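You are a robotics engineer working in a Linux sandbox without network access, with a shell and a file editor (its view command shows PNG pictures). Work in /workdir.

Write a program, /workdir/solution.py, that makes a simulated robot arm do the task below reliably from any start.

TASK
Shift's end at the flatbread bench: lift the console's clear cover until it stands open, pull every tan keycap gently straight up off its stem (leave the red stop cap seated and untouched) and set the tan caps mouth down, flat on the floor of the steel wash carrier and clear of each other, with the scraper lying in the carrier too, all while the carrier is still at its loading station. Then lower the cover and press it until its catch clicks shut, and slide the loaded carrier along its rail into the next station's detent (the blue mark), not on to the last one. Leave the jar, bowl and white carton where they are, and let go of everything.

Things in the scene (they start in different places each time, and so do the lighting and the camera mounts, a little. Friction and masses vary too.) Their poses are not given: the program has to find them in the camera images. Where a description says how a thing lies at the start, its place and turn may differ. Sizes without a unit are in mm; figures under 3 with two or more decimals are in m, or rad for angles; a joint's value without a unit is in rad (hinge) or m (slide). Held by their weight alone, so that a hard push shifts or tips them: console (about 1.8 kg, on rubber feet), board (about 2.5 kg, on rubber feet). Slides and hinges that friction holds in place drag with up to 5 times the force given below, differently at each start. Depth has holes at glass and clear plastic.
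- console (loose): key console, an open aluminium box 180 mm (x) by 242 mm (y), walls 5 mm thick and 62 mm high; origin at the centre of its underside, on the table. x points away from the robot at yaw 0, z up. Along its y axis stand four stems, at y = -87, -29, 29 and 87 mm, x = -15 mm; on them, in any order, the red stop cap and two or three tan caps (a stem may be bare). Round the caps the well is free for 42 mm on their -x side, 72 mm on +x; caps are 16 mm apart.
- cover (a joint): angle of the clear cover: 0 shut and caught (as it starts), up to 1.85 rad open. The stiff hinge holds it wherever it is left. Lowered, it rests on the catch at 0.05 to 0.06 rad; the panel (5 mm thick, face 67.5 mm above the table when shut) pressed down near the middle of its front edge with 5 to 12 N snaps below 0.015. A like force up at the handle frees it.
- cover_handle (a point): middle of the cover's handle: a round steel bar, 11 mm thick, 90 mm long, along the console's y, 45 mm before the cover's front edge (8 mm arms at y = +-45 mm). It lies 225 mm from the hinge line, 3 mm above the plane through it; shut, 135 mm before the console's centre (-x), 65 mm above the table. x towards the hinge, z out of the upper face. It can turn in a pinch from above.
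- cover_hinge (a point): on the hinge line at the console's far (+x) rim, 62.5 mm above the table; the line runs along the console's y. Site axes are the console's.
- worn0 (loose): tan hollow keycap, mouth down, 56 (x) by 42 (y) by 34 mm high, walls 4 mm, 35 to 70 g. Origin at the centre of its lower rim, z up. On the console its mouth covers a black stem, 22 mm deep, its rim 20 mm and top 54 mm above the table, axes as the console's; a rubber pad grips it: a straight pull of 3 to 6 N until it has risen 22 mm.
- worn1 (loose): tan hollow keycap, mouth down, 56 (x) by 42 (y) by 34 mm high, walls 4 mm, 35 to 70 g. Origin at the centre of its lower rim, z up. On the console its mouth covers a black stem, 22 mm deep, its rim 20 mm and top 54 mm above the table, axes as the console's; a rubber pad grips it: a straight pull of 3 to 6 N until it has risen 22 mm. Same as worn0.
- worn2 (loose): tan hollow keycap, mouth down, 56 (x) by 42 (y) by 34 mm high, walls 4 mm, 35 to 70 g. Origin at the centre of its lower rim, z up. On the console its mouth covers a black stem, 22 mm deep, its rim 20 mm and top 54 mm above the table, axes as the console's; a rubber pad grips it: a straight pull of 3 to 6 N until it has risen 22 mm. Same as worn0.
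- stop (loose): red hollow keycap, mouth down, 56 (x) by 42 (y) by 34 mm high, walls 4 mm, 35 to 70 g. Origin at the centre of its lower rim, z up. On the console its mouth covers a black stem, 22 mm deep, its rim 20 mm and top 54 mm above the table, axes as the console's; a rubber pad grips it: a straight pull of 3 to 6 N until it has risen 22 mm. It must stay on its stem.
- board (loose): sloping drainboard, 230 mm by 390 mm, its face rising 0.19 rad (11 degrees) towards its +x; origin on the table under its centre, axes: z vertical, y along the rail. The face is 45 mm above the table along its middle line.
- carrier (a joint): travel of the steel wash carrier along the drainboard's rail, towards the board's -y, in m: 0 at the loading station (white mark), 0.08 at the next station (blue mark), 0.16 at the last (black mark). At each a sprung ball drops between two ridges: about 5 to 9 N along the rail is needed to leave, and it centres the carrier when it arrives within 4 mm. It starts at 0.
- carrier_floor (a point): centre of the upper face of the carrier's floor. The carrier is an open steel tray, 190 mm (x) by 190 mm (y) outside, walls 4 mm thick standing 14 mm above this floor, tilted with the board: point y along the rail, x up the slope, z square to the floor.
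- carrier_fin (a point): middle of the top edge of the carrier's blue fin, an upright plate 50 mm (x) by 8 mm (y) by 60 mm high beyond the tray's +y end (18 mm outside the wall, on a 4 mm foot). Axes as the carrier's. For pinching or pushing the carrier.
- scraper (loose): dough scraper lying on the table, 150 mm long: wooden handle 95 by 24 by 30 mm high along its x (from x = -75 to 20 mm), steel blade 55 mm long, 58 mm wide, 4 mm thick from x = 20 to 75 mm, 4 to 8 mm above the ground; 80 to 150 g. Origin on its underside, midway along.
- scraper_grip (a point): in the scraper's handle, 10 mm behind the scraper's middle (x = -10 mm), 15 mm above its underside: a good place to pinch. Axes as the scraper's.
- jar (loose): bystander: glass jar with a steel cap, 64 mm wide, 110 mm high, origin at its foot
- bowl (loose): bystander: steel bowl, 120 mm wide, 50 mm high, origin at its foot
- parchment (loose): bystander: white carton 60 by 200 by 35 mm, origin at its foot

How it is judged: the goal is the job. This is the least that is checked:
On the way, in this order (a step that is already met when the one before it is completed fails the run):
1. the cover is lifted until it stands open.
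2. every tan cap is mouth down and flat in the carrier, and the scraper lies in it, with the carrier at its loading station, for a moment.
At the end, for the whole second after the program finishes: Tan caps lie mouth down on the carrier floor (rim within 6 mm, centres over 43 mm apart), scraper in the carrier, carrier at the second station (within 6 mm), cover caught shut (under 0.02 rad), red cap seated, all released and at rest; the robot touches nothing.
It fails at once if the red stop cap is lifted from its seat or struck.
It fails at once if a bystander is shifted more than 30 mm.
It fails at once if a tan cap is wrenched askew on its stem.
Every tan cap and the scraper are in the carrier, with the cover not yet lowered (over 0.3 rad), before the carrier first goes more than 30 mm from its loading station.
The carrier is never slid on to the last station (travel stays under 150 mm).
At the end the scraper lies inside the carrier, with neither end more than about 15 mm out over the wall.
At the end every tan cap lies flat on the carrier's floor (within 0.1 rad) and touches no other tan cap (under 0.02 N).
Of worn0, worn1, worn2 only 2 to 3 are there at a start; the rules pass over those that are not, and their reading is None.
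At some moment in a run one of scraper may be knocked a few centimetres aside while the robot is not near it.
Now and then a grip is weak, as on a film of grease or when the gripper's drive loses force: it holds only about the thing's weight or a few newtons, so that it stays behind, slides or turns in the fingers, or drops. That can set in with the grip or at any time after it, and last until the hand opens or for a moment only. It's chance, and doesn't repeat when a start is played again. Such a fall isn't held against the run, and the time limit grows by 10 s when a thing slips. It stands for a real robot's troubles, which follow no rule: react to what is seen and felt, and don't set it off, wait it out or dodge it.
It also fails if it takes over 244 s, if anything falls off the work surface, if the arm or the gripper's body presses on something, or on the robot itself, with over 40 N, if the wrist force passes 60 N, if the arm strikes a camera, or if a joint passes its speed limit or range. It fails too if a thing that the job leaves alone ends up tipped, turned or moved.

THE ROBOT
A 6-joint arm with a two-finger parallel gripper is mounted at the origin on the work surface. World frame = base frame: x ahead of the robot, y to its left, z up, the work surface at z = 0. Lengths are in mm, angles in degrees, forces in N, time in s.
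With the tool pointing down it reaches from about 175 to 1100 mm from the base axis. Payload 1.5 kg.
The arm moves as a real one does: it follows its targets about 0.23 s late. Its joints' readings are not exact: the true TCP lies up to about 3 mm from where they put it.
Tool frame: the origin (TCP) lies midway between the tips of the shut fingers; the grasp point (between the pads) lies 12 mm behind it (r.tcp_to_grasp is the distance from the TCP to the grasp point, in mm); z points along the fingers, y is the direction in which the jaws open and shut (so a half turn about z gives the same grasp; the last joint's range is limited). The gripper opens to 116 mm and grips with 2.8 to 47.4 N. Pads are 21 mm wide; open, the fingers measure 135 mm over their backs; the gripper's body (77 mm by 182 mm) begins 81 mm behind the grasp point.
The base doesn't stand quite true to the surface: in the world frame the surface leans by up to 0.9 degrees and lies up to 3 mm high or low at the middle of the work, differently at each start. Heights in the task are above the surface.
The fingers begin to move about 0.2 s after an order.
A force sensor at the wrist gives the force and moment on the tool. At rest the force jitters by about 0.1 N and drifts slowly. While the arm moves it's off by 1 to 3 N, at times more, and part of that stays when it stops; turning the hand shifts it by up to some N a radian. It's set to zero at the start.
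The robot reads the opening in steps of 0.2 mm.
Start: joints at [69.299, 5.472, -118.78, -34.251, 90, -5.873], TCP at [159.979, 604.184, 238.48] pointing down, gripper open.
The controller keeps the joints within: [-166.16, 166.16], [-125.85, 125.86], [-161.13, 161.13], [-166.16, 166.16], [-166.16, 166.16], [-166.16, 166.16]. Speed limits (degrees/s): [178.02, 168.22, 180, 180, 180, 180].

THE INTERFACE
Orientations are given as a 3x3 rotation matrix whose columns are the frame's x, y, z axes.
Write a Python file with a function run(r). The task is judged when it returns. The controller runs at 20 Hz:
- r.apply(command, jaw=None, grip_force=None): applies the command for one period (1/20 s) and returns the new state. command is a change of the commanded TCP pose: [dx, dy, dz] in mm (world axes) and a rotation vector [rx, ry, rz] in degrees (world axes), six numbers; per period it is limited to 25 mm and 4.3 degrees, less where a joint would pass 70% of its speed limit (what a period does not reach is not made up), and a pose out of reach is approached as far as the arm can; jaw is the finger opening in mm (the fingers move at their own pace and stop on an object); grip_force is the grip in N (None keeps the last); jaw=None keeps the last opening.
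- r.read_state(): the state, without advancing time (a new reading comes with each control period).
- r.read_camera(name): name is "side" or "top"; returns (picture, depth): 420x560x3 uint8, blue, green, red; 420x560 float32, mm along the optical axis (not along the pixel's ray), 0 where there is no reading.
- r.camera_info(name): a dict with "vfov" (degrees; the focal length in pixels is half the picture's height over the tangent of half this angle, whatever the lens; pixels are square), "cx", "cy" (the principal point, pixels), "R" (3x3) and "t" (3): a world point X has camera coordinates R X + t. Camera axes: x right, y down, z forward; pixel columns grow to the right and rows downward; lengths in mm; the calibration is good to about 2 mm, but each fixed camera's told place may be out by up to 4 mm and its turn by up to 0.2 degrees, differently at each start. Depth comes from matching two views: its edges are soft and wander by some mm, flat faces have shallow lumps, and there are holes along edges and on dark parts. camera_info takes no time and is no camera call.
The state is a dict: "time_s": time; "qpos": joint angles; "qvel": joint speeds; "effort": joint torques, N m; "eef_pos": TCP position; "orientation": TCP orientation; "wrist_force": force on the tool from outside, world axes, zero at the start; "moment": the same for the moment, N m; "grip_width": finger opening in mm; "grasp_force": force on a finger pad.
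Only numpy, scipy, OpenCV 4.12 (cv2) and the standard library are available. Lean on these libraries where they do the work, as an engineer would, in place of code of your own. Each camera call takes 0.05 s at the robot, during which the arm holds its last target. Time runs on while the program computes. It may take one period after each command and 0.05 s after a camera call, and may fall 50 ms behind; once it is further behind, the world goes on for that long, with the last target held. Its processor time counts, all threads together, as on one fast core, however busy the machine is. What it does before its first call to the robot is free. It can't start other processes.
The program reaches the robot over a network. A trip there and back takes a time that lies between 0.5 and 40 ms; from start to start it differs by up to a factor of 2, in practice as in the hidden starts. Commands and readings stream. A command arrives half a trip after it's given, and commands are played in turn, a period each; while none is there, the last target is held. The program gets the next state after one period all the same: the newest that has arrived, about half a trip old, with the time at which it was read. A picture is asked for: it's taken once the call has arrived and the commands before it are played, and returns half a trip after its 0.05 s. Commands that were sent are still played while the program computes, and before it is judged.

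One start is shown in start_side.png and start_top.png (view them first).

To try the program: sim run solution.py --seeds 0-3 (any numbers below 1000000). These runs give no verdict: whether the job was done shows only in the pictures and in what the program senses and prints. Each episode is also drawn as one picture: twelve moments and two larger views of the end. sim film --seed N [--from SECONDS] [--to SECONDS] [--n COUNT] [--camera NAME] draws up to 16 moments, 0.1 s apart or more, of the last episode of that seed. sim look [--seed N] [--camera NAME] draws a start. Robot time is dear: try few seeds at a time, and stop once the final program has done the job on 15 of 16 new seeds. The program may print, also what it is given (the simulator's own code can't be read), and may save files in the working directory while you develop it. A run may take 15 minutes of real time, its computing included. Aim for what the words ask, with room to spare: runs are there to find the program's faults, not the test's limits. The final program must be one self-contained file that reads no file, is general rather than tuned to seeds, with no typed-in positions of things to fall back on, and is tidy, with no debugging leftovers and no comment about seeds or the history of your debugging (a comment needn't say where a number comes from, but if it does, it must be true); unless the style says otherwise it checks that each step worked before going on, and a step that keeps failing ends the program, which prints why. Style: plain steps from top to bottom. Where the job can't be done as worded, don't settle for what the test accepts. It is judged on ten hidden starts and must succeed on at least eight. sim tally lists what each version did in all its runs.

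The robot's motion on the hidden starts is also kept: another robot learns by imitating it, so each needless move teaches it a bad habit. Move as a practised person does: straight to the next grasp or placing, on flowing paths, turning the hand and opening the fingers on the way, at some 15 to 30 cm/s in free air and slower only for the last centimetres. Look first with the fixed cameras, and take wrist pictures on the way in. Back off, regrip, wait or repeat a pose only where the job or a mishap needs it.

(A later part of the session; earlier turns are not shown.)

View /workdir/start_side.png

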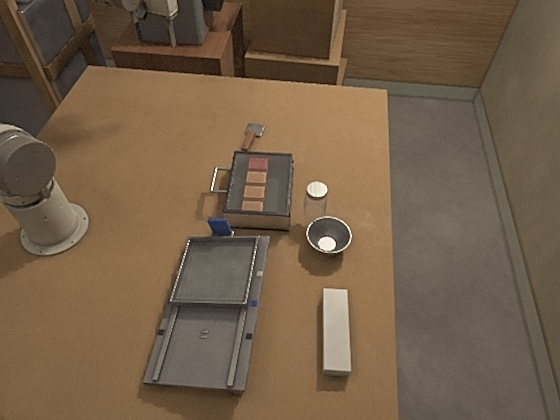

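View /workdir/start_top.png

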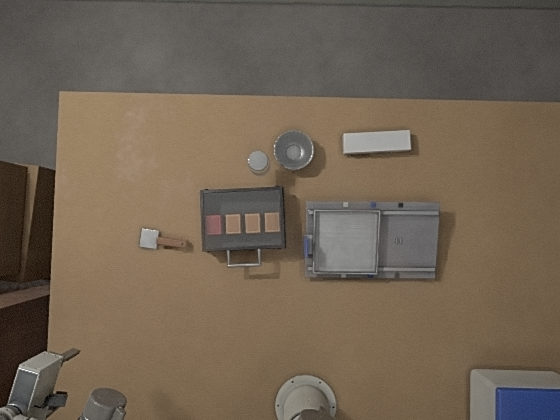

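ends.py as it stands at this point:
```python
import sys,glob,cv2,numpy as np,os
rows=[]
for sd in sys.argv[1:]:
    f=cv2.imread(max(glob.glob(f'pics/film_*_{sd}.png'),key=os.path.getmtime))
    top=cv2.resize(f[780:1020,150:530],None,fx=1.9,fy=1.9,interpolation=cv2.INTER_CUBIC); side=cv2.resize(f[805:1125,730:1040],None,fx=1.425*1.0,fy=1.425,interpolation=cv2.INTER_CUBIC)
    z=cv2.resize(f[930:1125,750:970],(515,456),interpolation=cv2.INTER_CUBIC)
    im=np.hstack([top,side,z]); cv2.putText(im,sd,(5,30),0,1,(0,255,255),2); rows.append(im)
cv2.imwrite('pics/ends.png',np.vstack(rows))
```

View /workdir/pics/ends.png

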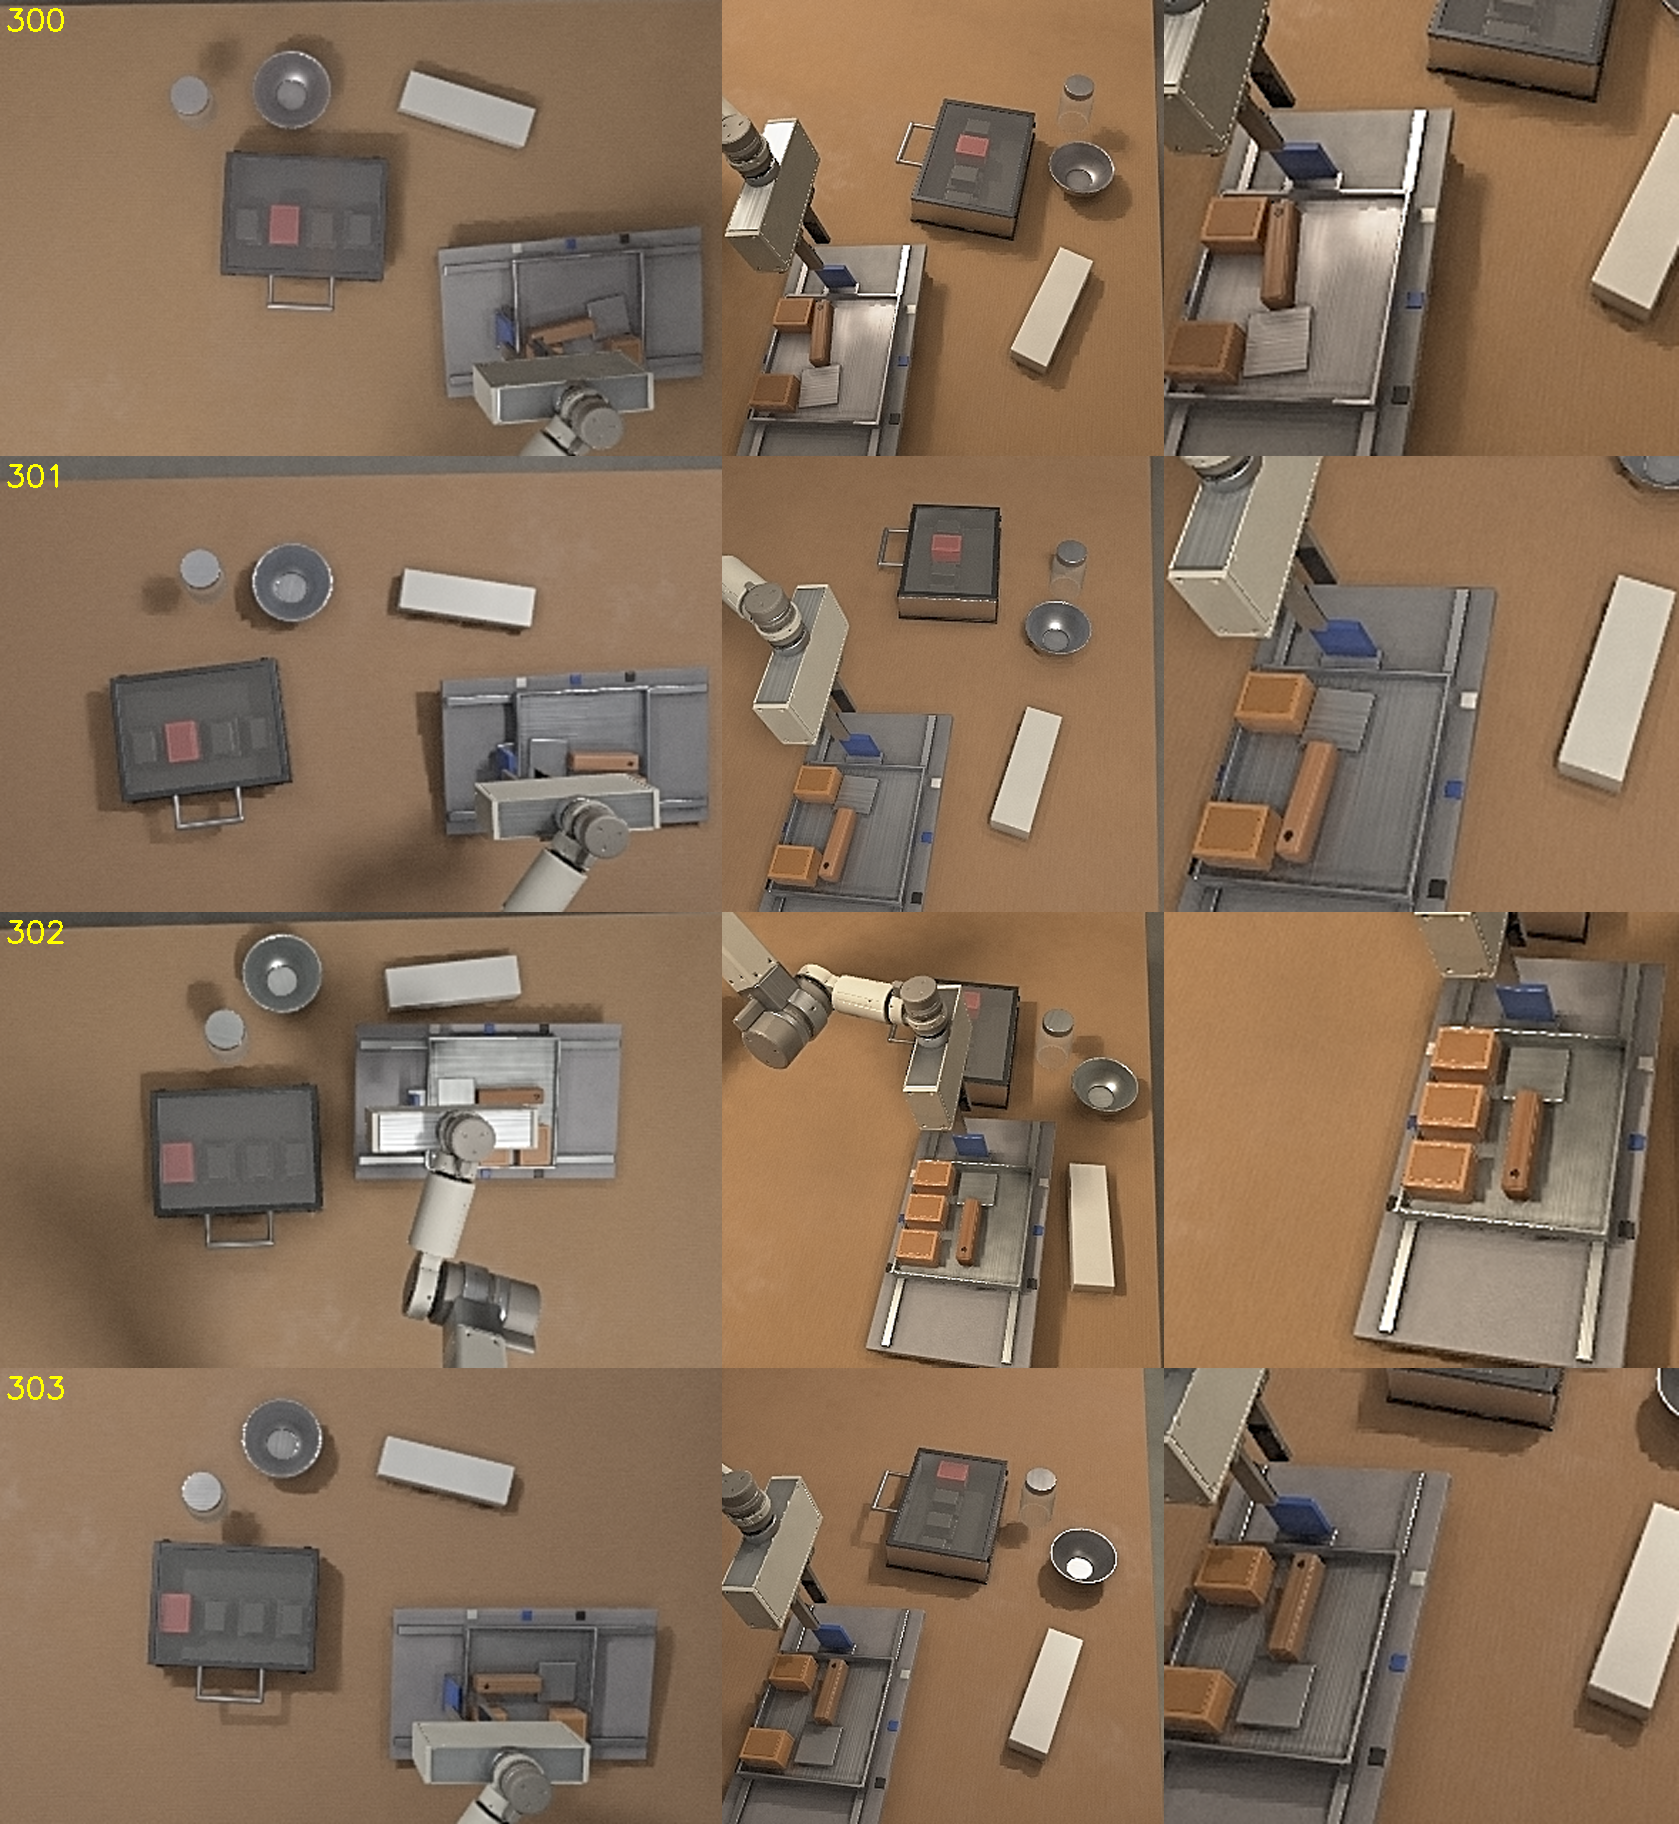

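```bash
cd /workdir && sim run solution.py --seeds 304-307 | grep -v drawn; python3 ends.py 304 305 306 307
```

View /workdir/pics/ends.png

```text
seed 304: ran (53.1 s, 0.13 s of it while the program computed)
  peaks (forces smoothed over 0.04 s; joint_speed as a share of its limit): {'wrist_N': 28.81, 'joint_speed': 0.29}
  printed:
    Done.
seed 305: ran (55.77 s, 0.13 s of it while the program computed)
  peaks (forces smoothed over 0.04 s; joint_speed as a share of its limit): {'wrist_N': 26.8, 'joint_speed': 0.34}
  printed:
    The scraper or a cap is not where it should be: putting it right.
    Done.
seed 306: ran (70.74 s, 0.14 s of it while the program computed)
  peaks (forces smoothed over 0.04 s; joint_speed as a share of its limit): {'wrist_N': 23.14, 'joint_speed': 0.23}
  printed:
    A cap did not arrive as it should: looking for it.
    A cap did not arrive as it should: looking for it.
    Done.
seed 307: ran (60.93 s, 0.14 s of it while the program computed)
  peaks (forces smoothed over 0.04 s; joint_speed as a share of its limit): {'wrist_N': 27.43, 'joint_speed': 0.28}
  printed:
    Done.
4 run
```

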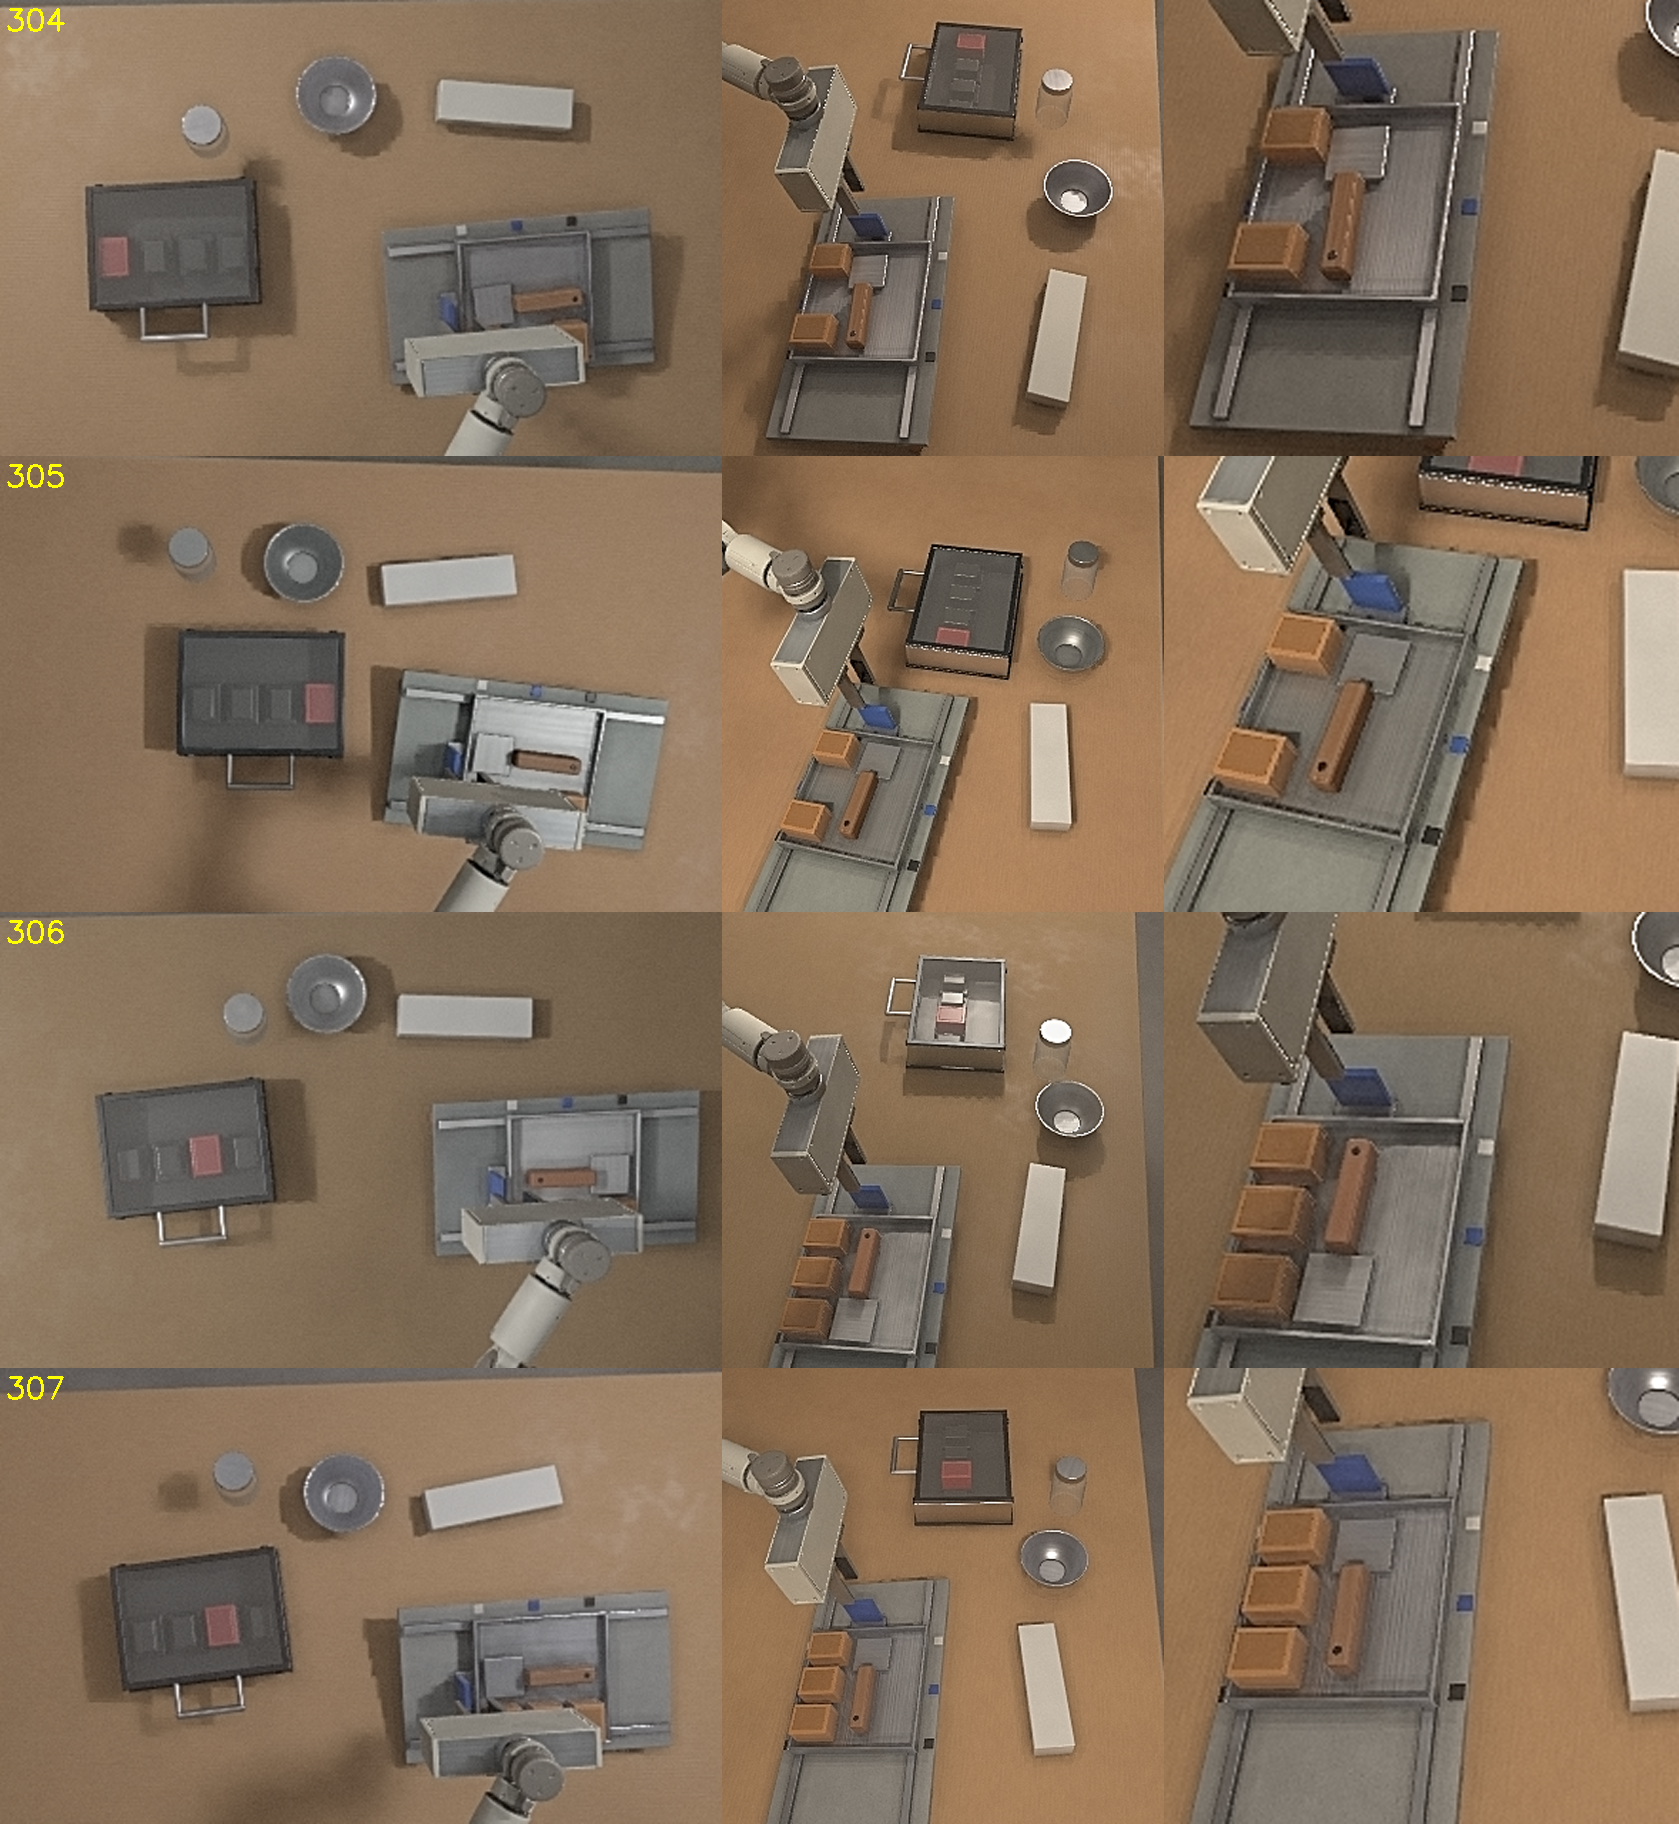

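```bash
cd /workdir && a=$(sim film --seed 305 --from 26 --to 33.5 --n 16 --camera side | cut -d' ' -f2); cp $a pics/a.png; cp $(ls -t pics/film_*_306.png | head -1) pics/b.png; sim run solution.py --seeds 308-311 | grep -v drawn; python3 ends.py 308 309 310 311
```

View /workdir/pics/a.png

View /workdir/pics/b.png

View /workdir/pics/ends.png

```text
seed 308: ran (61.51 s, 0.13 s of it while the program computed)
  peaks (forces smoothed over 0.04 s; joint_speed as a share of its limit): {'wrist_N': 28.65, 'joint_speed': 0.22}
  printed:
    Done.
seed 309: ran (48.37 s, 0.13 s of it while the program computed)
  peaks (forces smoothed over 0.04 s; joint_speed as a share of its limit): {'wrist_N': 28.17, 'joint_speed': 0.34}
  printed:
    Done.
seed 310: ran (50.83 s, 0.13 s of it while the program computed)
  peaks (forces smoothed over 0.04 s; joint_speed as a share of its limit): {'wrist_N': 26.86, 'joint_speed': 0.27}
  printed:
    Done.
seed 311: ran (58.11 s, 0.12 s of it while the program computed)
  peaks (forces smoothed over 0.04 s; joint_speed as a share of its limit): {'wrist_N': 24.43, 'joint_speed': 0.36}
  printed:
    Done.
4 run
```

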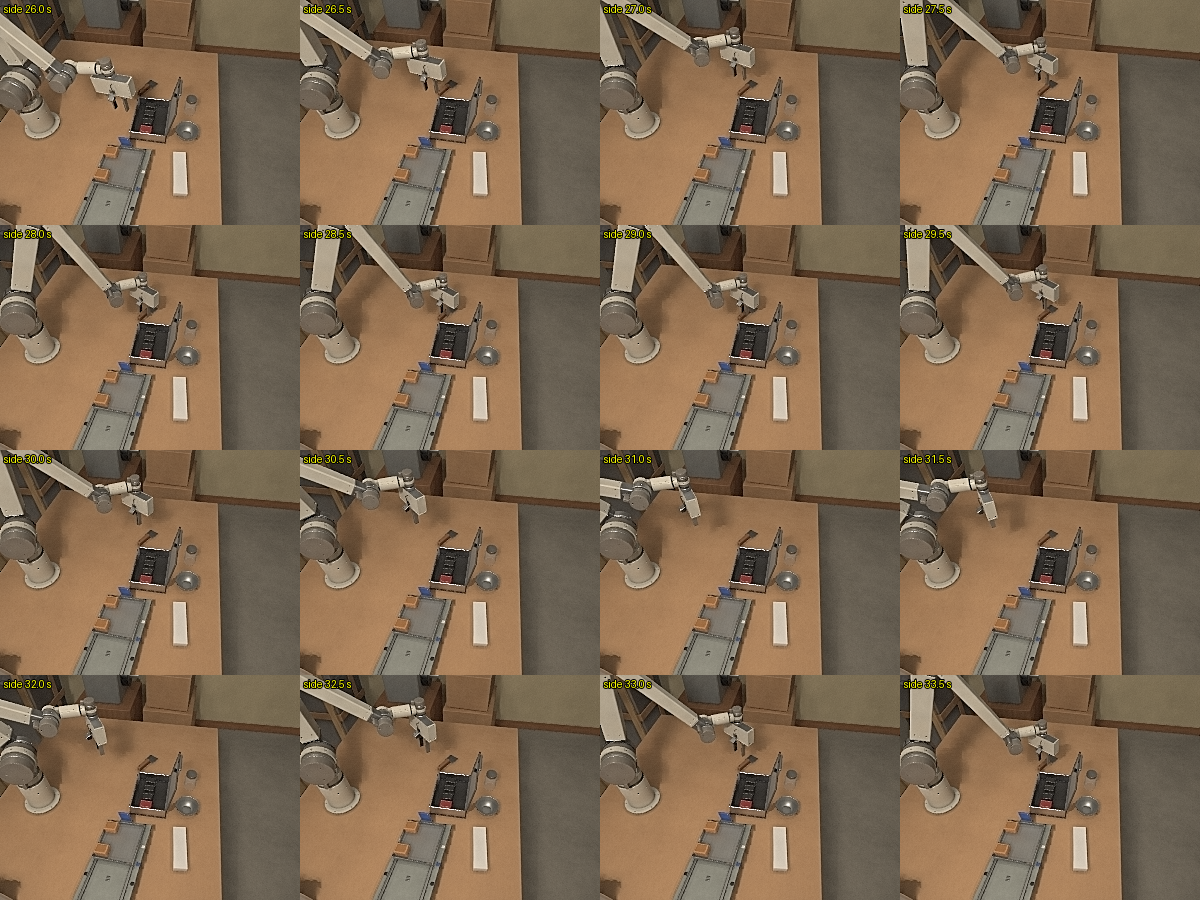

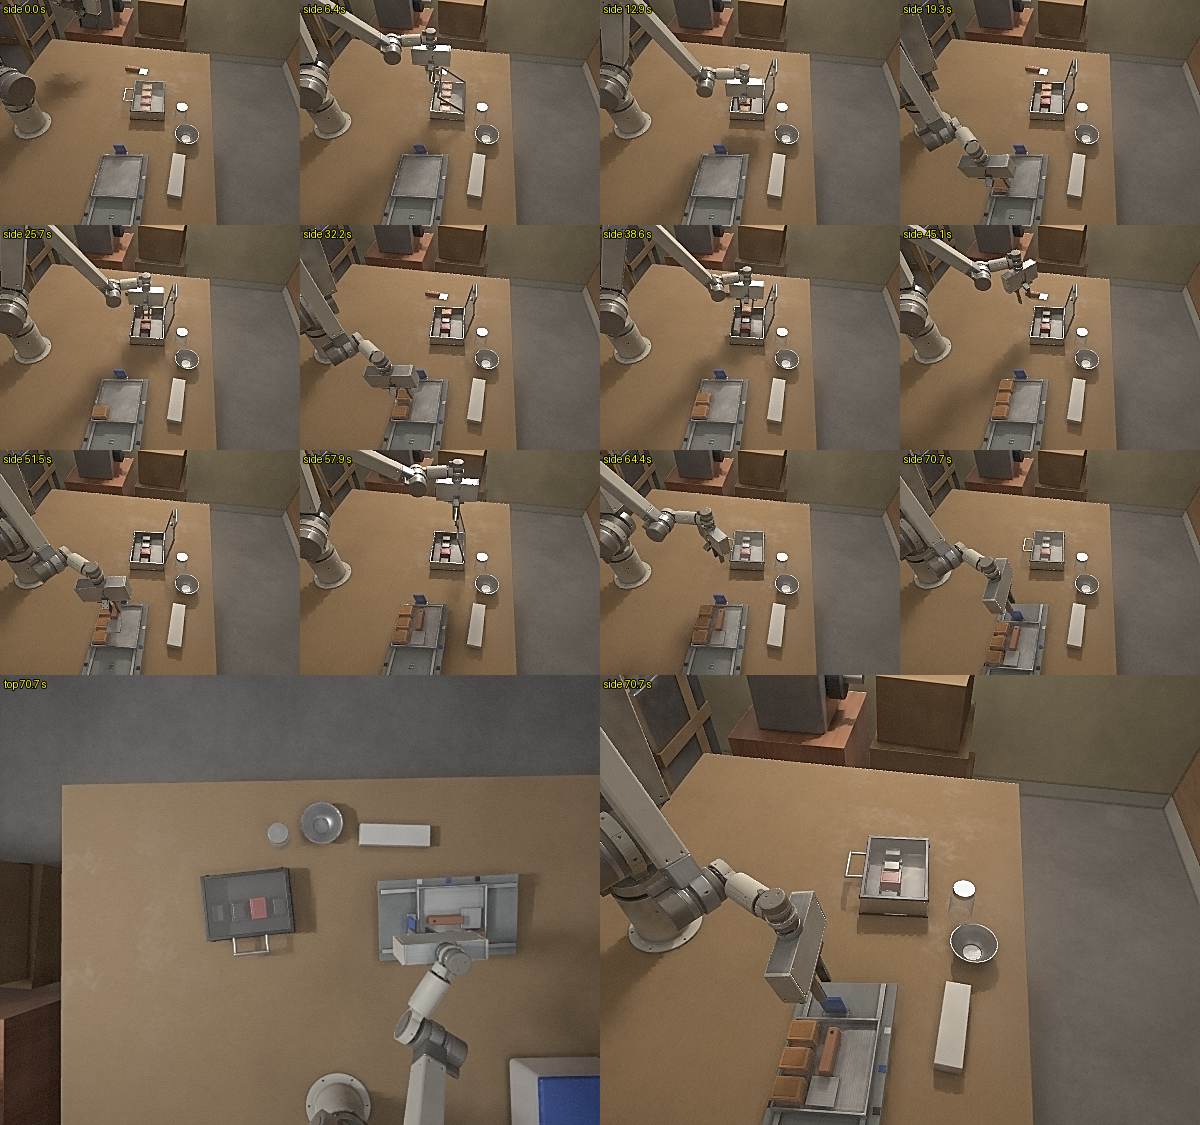

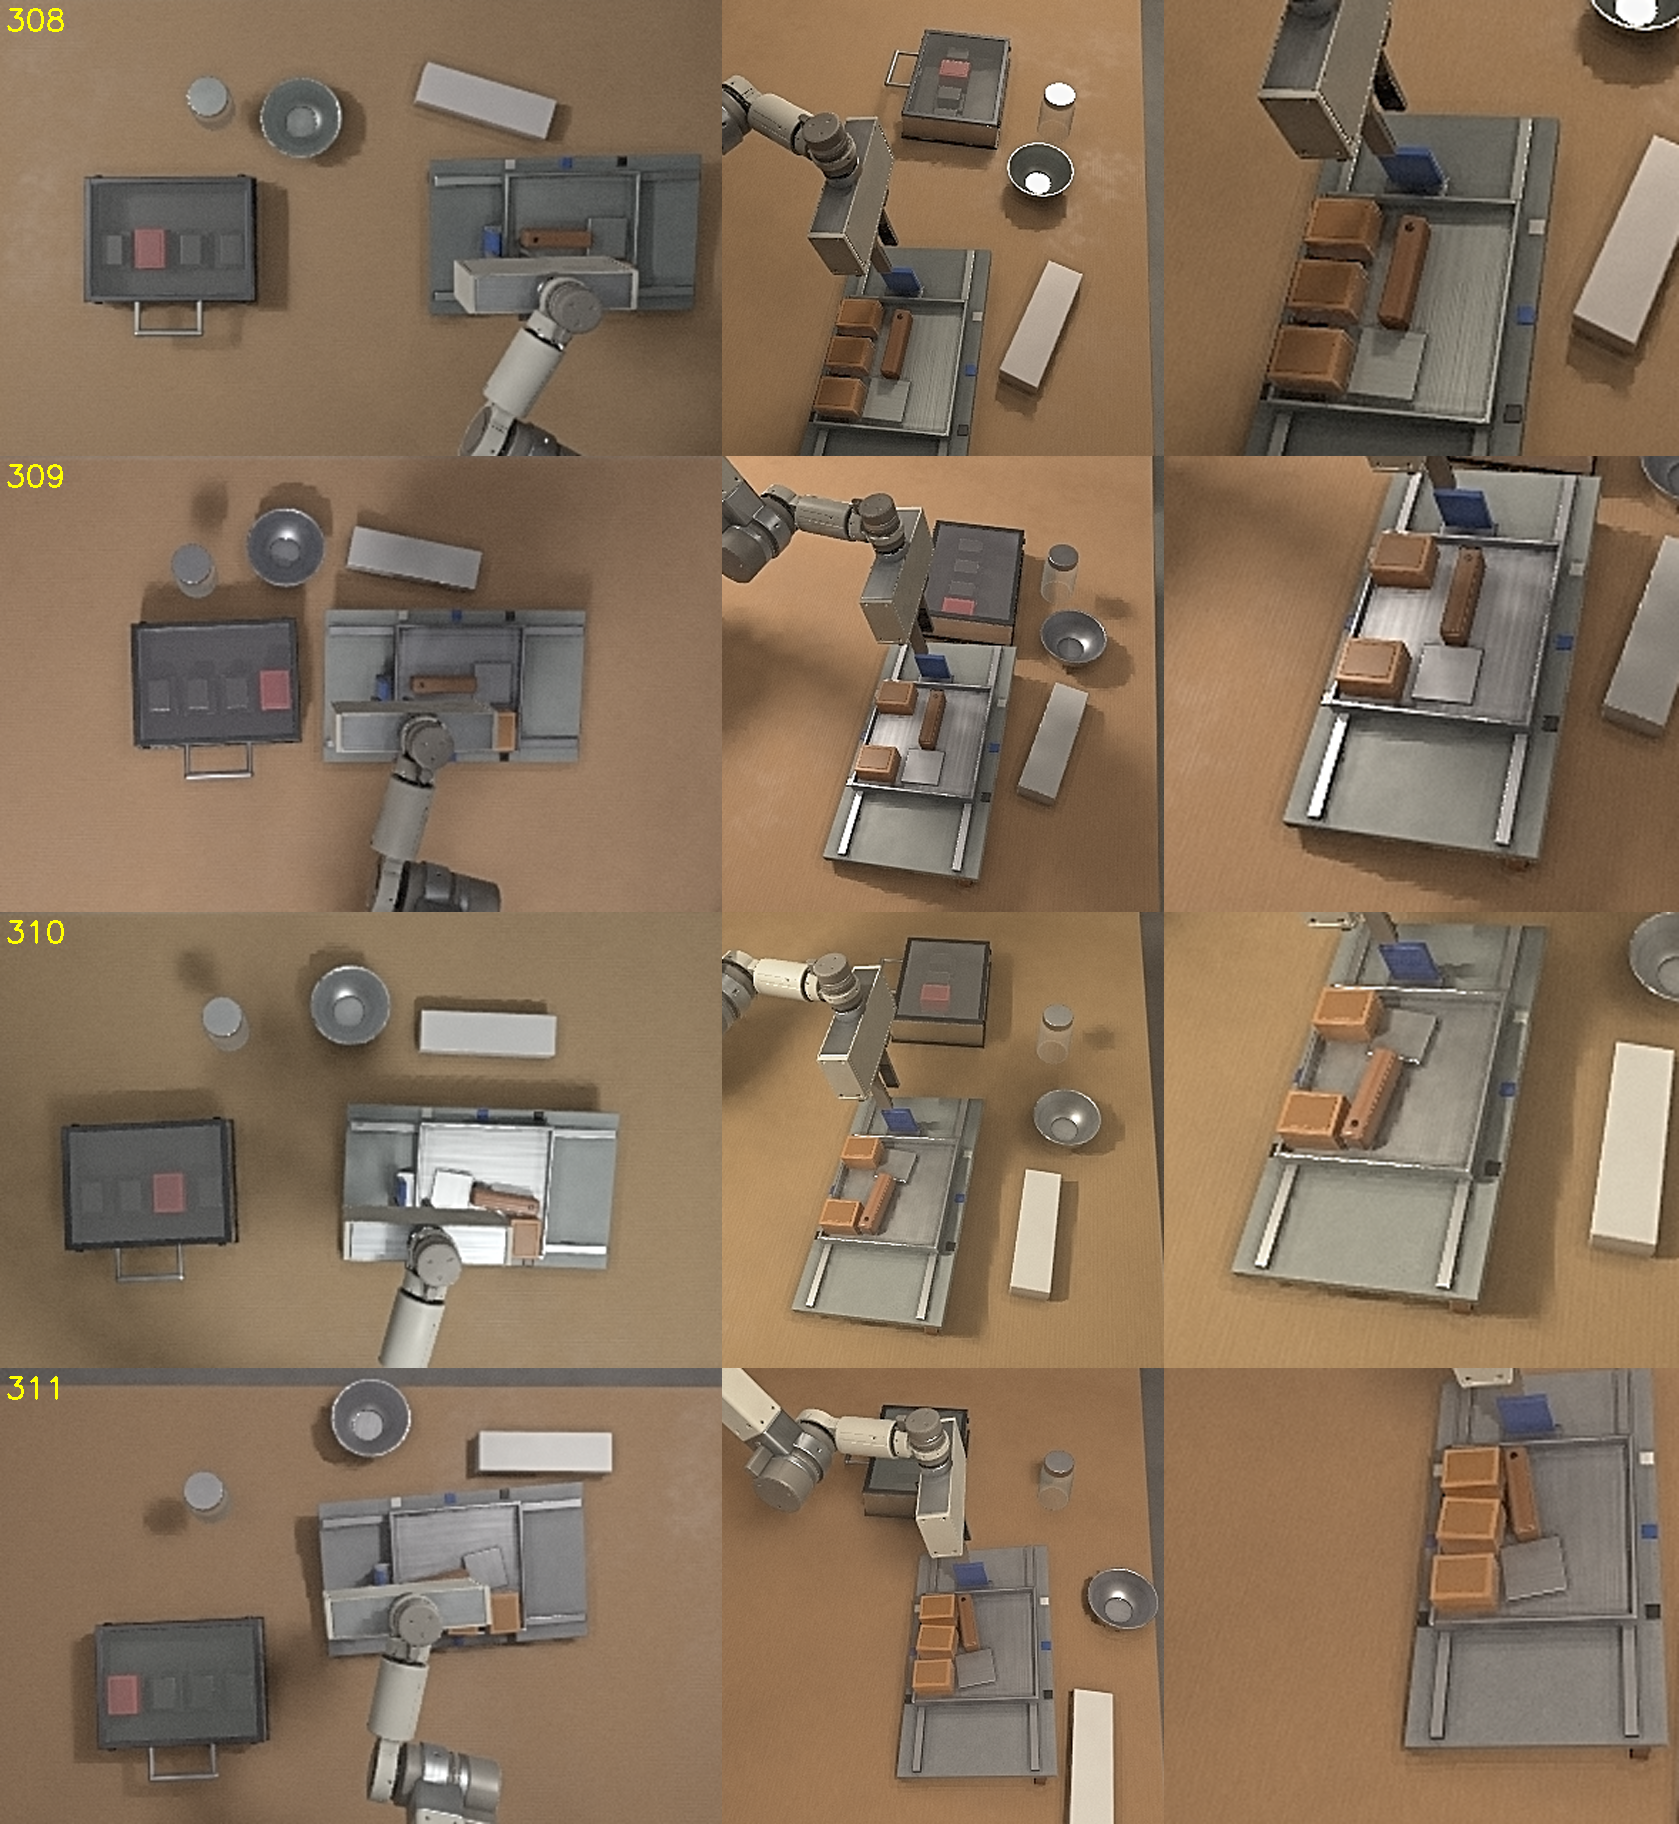

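```bash
cd /workdir && sim run solution.py --seeds 312-315 | grep -v drawn; python3 ends.py 312 313 314 315; sim tally | tail -12
```

View /workdir/pics/ends.png

```text
seed 312: ran (62.18 s, 0.11 s of it while the program computed)
  peaks (forces smoothed over 0.04 s; joint_speed as a share of its limit): {'wrist_N': 31.14, 'joint_speed': 0.25}
  printed:
    Done.
seed 313: ran (57.74 s, 0.12 s of it while the program computed)
  peaks (forces smoothed over 0.04 s; joint_speed as a share of its limit): {'wrist_N': 29.54, 'joint_speed': 0.3}
  printed:
    Done.
seed 314: ran (64.12 s, 0.13 s of it while the program computed)
  peaks (forces smoothed over 0.04 s; joint_speed as a share of its limit): {'wrist_N': 25.25, 'joint_speed': 0.29}
  printed:
    A cap did not arrive as it should: looking for it.
    Done.
seed 315: ran (54.82 s, 0.12 s of it while the program computed)
  peaks (forces smoothed over 0.04 s; joint_speed as a share of its limit): {'wrist_N': 30.2, 'joint_speed': 0.29}
  printed:
    The cover stayed at 0.00 rad: taking the handle again.
    Done.
4 run
version 14, dev.py: 1 runs, on seeds 11; peak wrist force 62 N, highest fall 33 mm, largest shift of a thing to be left alone 0 mm
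version 15, dev.py: 1 runs, on seeds 11; peak wrist force 31 N, highest fall 32 mm, largest shift of a thing to be left alone 0 mm
version 16, dev.py: 1 runs, on seeds 10; peak wrist force 18 N, highest fall 0 mm, largest shift of a thing to be left alone 0 mm
version 17, solution.py: 4 runs, on seeds 100-103; peak wrist force 31 N, highest fall 0 mm, largest shift of a thing to be left alone 0 mm
version 18, dev.py: 2 runs, on seeds 101,103; peak wrist force 27 N, highest fall 0 mm, largest shift of a thing to be left alone 0 mm
version 19, dev.py: 4 runs, on seeds 101,104,200,208; peak wrist force 29 N, highest fall 0 mm, largest shift of a thing to be left alone 0 mm
version 20, solution.py: 12 runs, on seeds 200-211; peak wrist force 31 N, highest fall 0 mm, largest shift of a thing to be left alone 0 mm
version 21, dev.py: 2 runs, on seeds 101,208; peak wrist force 27 N, highest fall 2 mm, largest shift of a thing to be left alone 0 mm
version 22, dev.py: 2 runs, on seeds 101,208; peak wrist force 26 N, highest fall 0 mm, largest shift of a thing to be left alone 0 mm
version 23, dev.py: 1 runs, on seeds 202; peak wrist force 14 N, highest fall 65 mm, largest shift of a thing to be left alone 0 mm
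version 24, dev.py: 1 runs, on seeds 205; peak wrist force 27 N, highest fall 116 mm, largest shift of a thing to be left alone 0 mm
version 25, solution.py as it stands: 16 runs, on seeds 300-315; peak wrist force 31 N, highest fall 0 mm, largest shift of a thing to be left alone 0 mm
```

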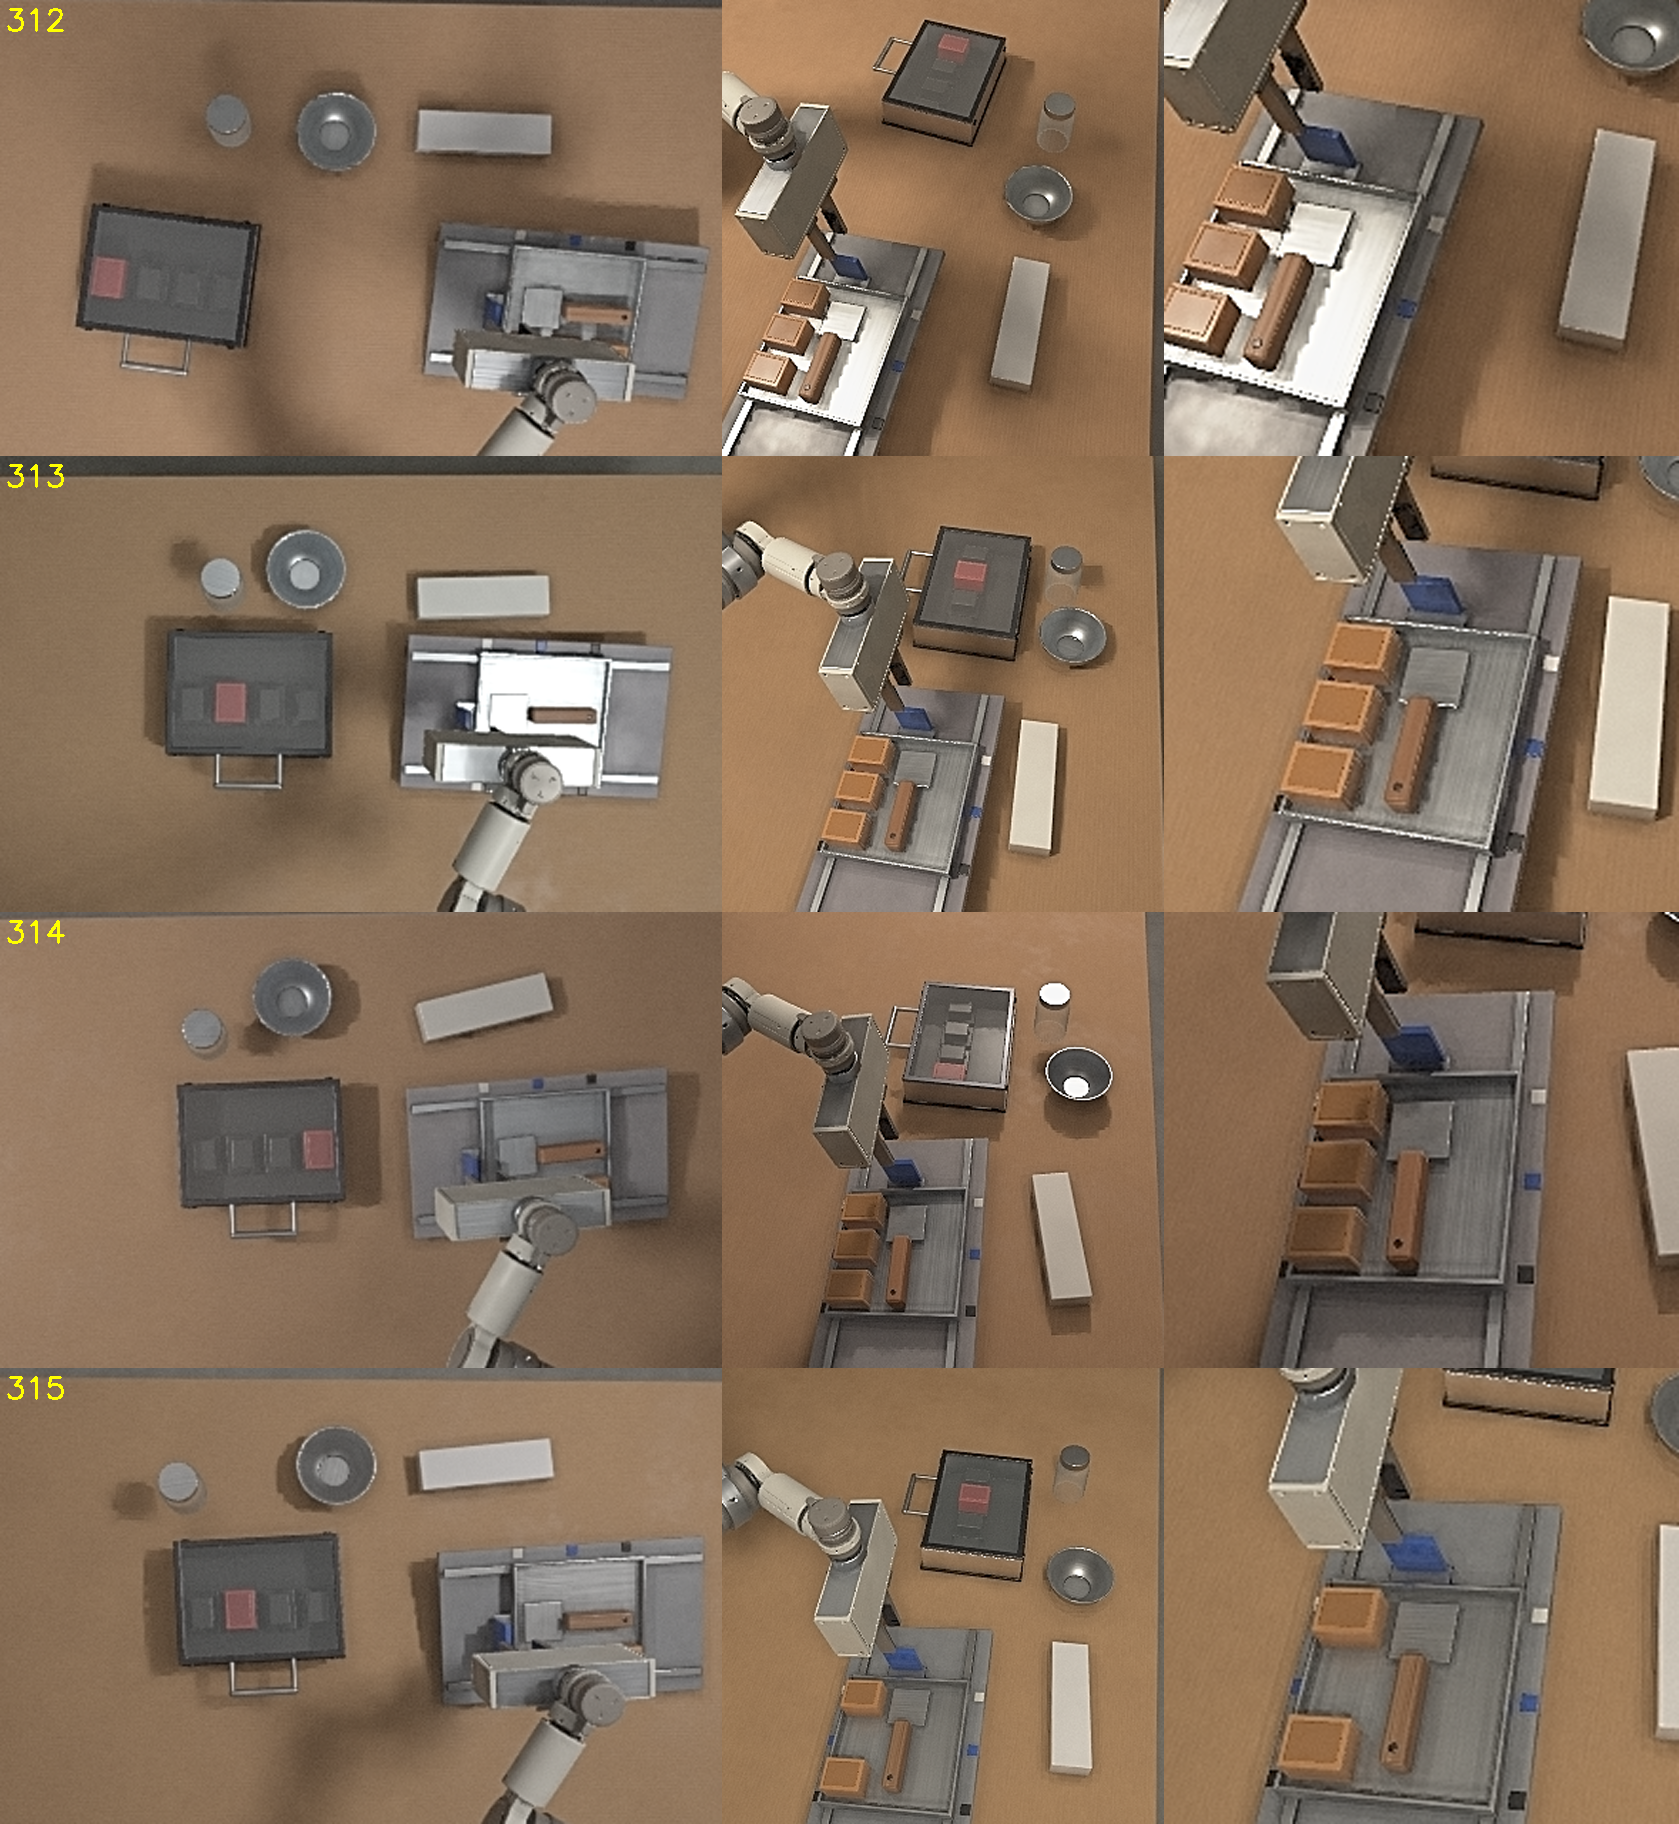

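```bash
cd /workdir && a=$(sim film --seed 315 --from 2.5 --to 8.5 --n 16 --camera side | cut -d' ' -f2); cp $a pics/a.png; cp $(ls -t pics/film_*_314.png | head -1) pics/b.png; grep -nE "open\(['\"]|seed|debug|pickle" solution.py; wc -l solution.py
```

View /workdir/pics/a.png

View /workdir/pics/b.png

```text
1050 solution.py
```

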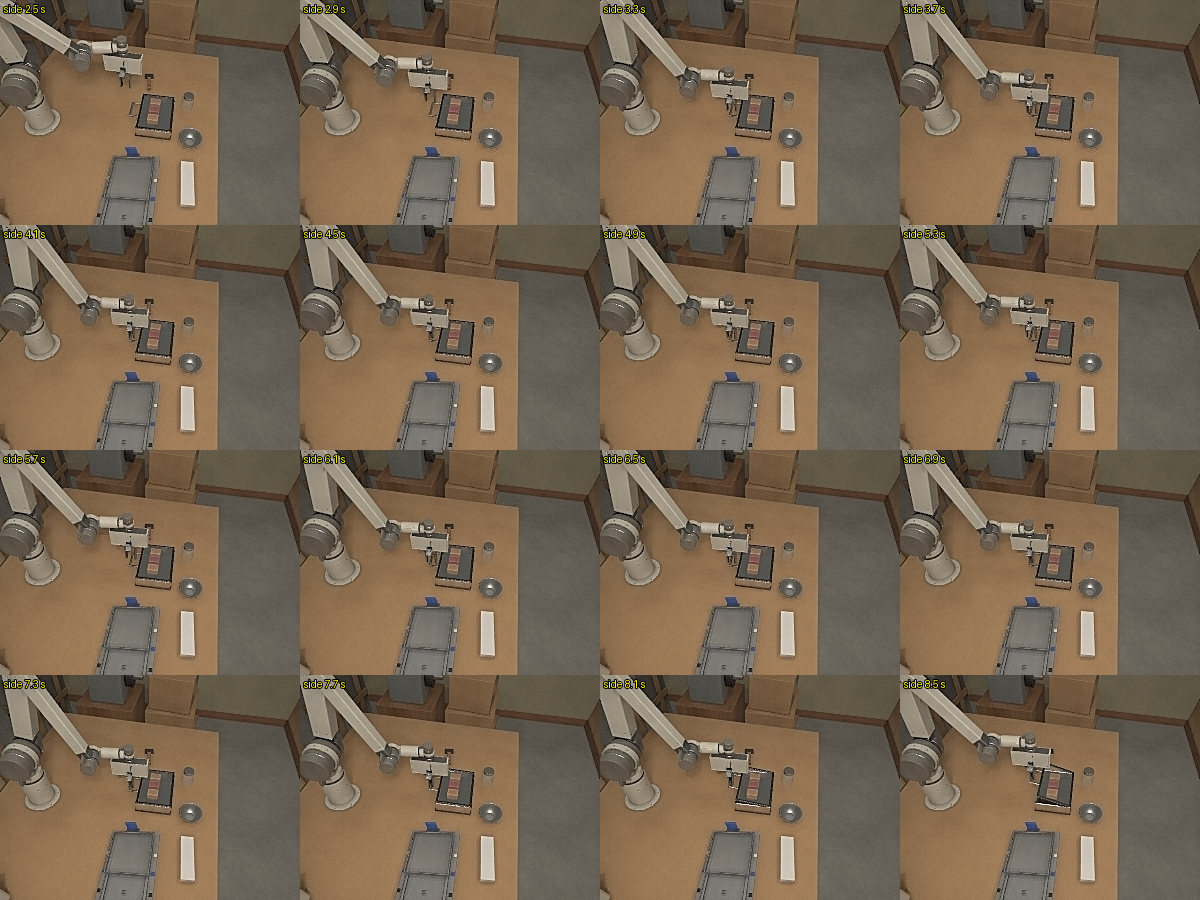

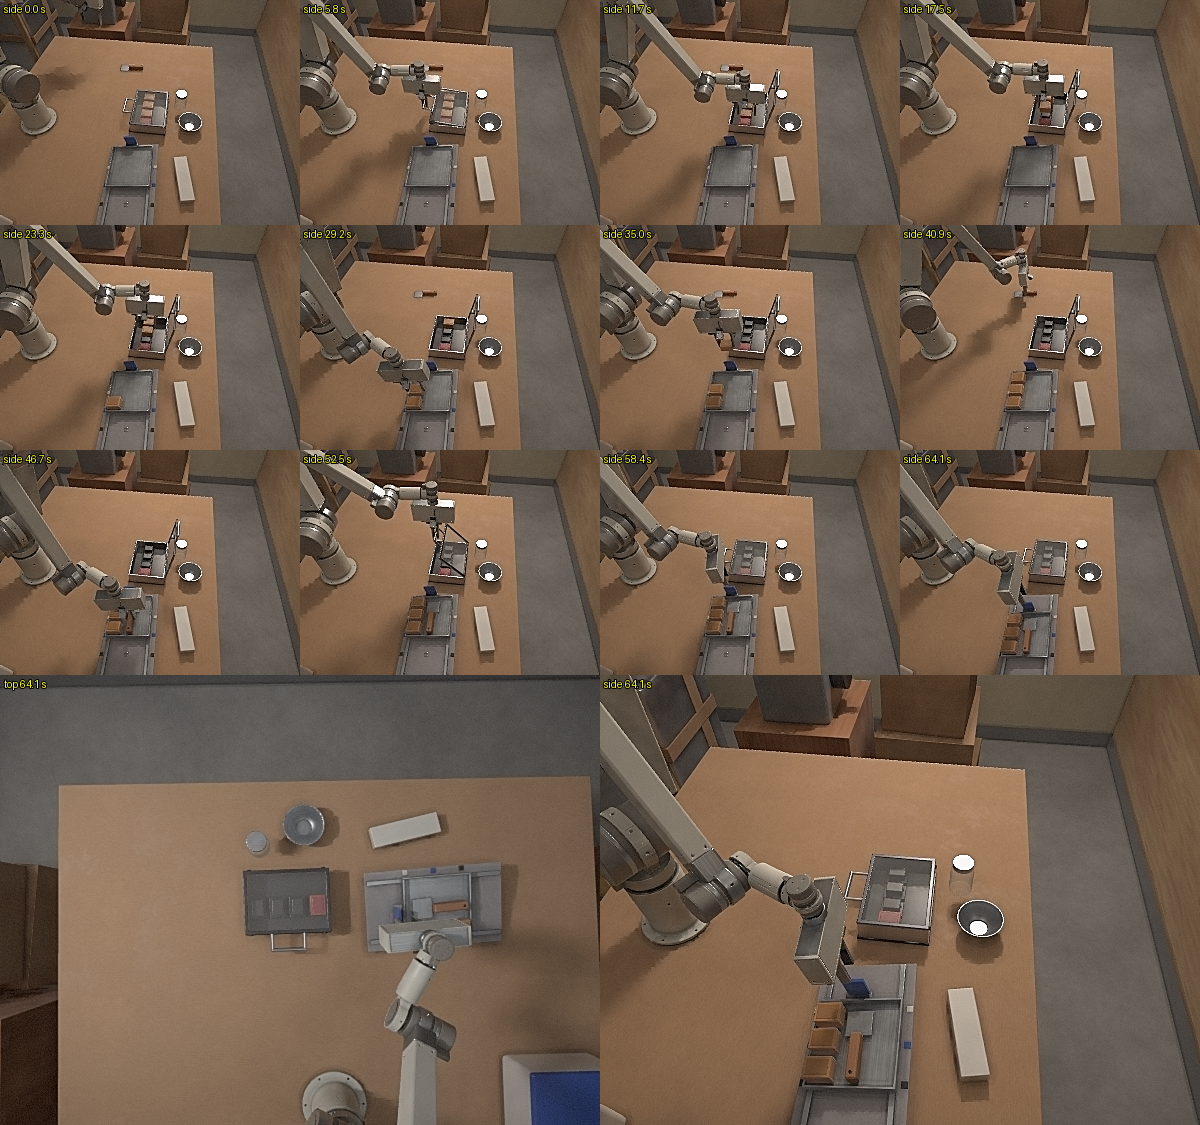

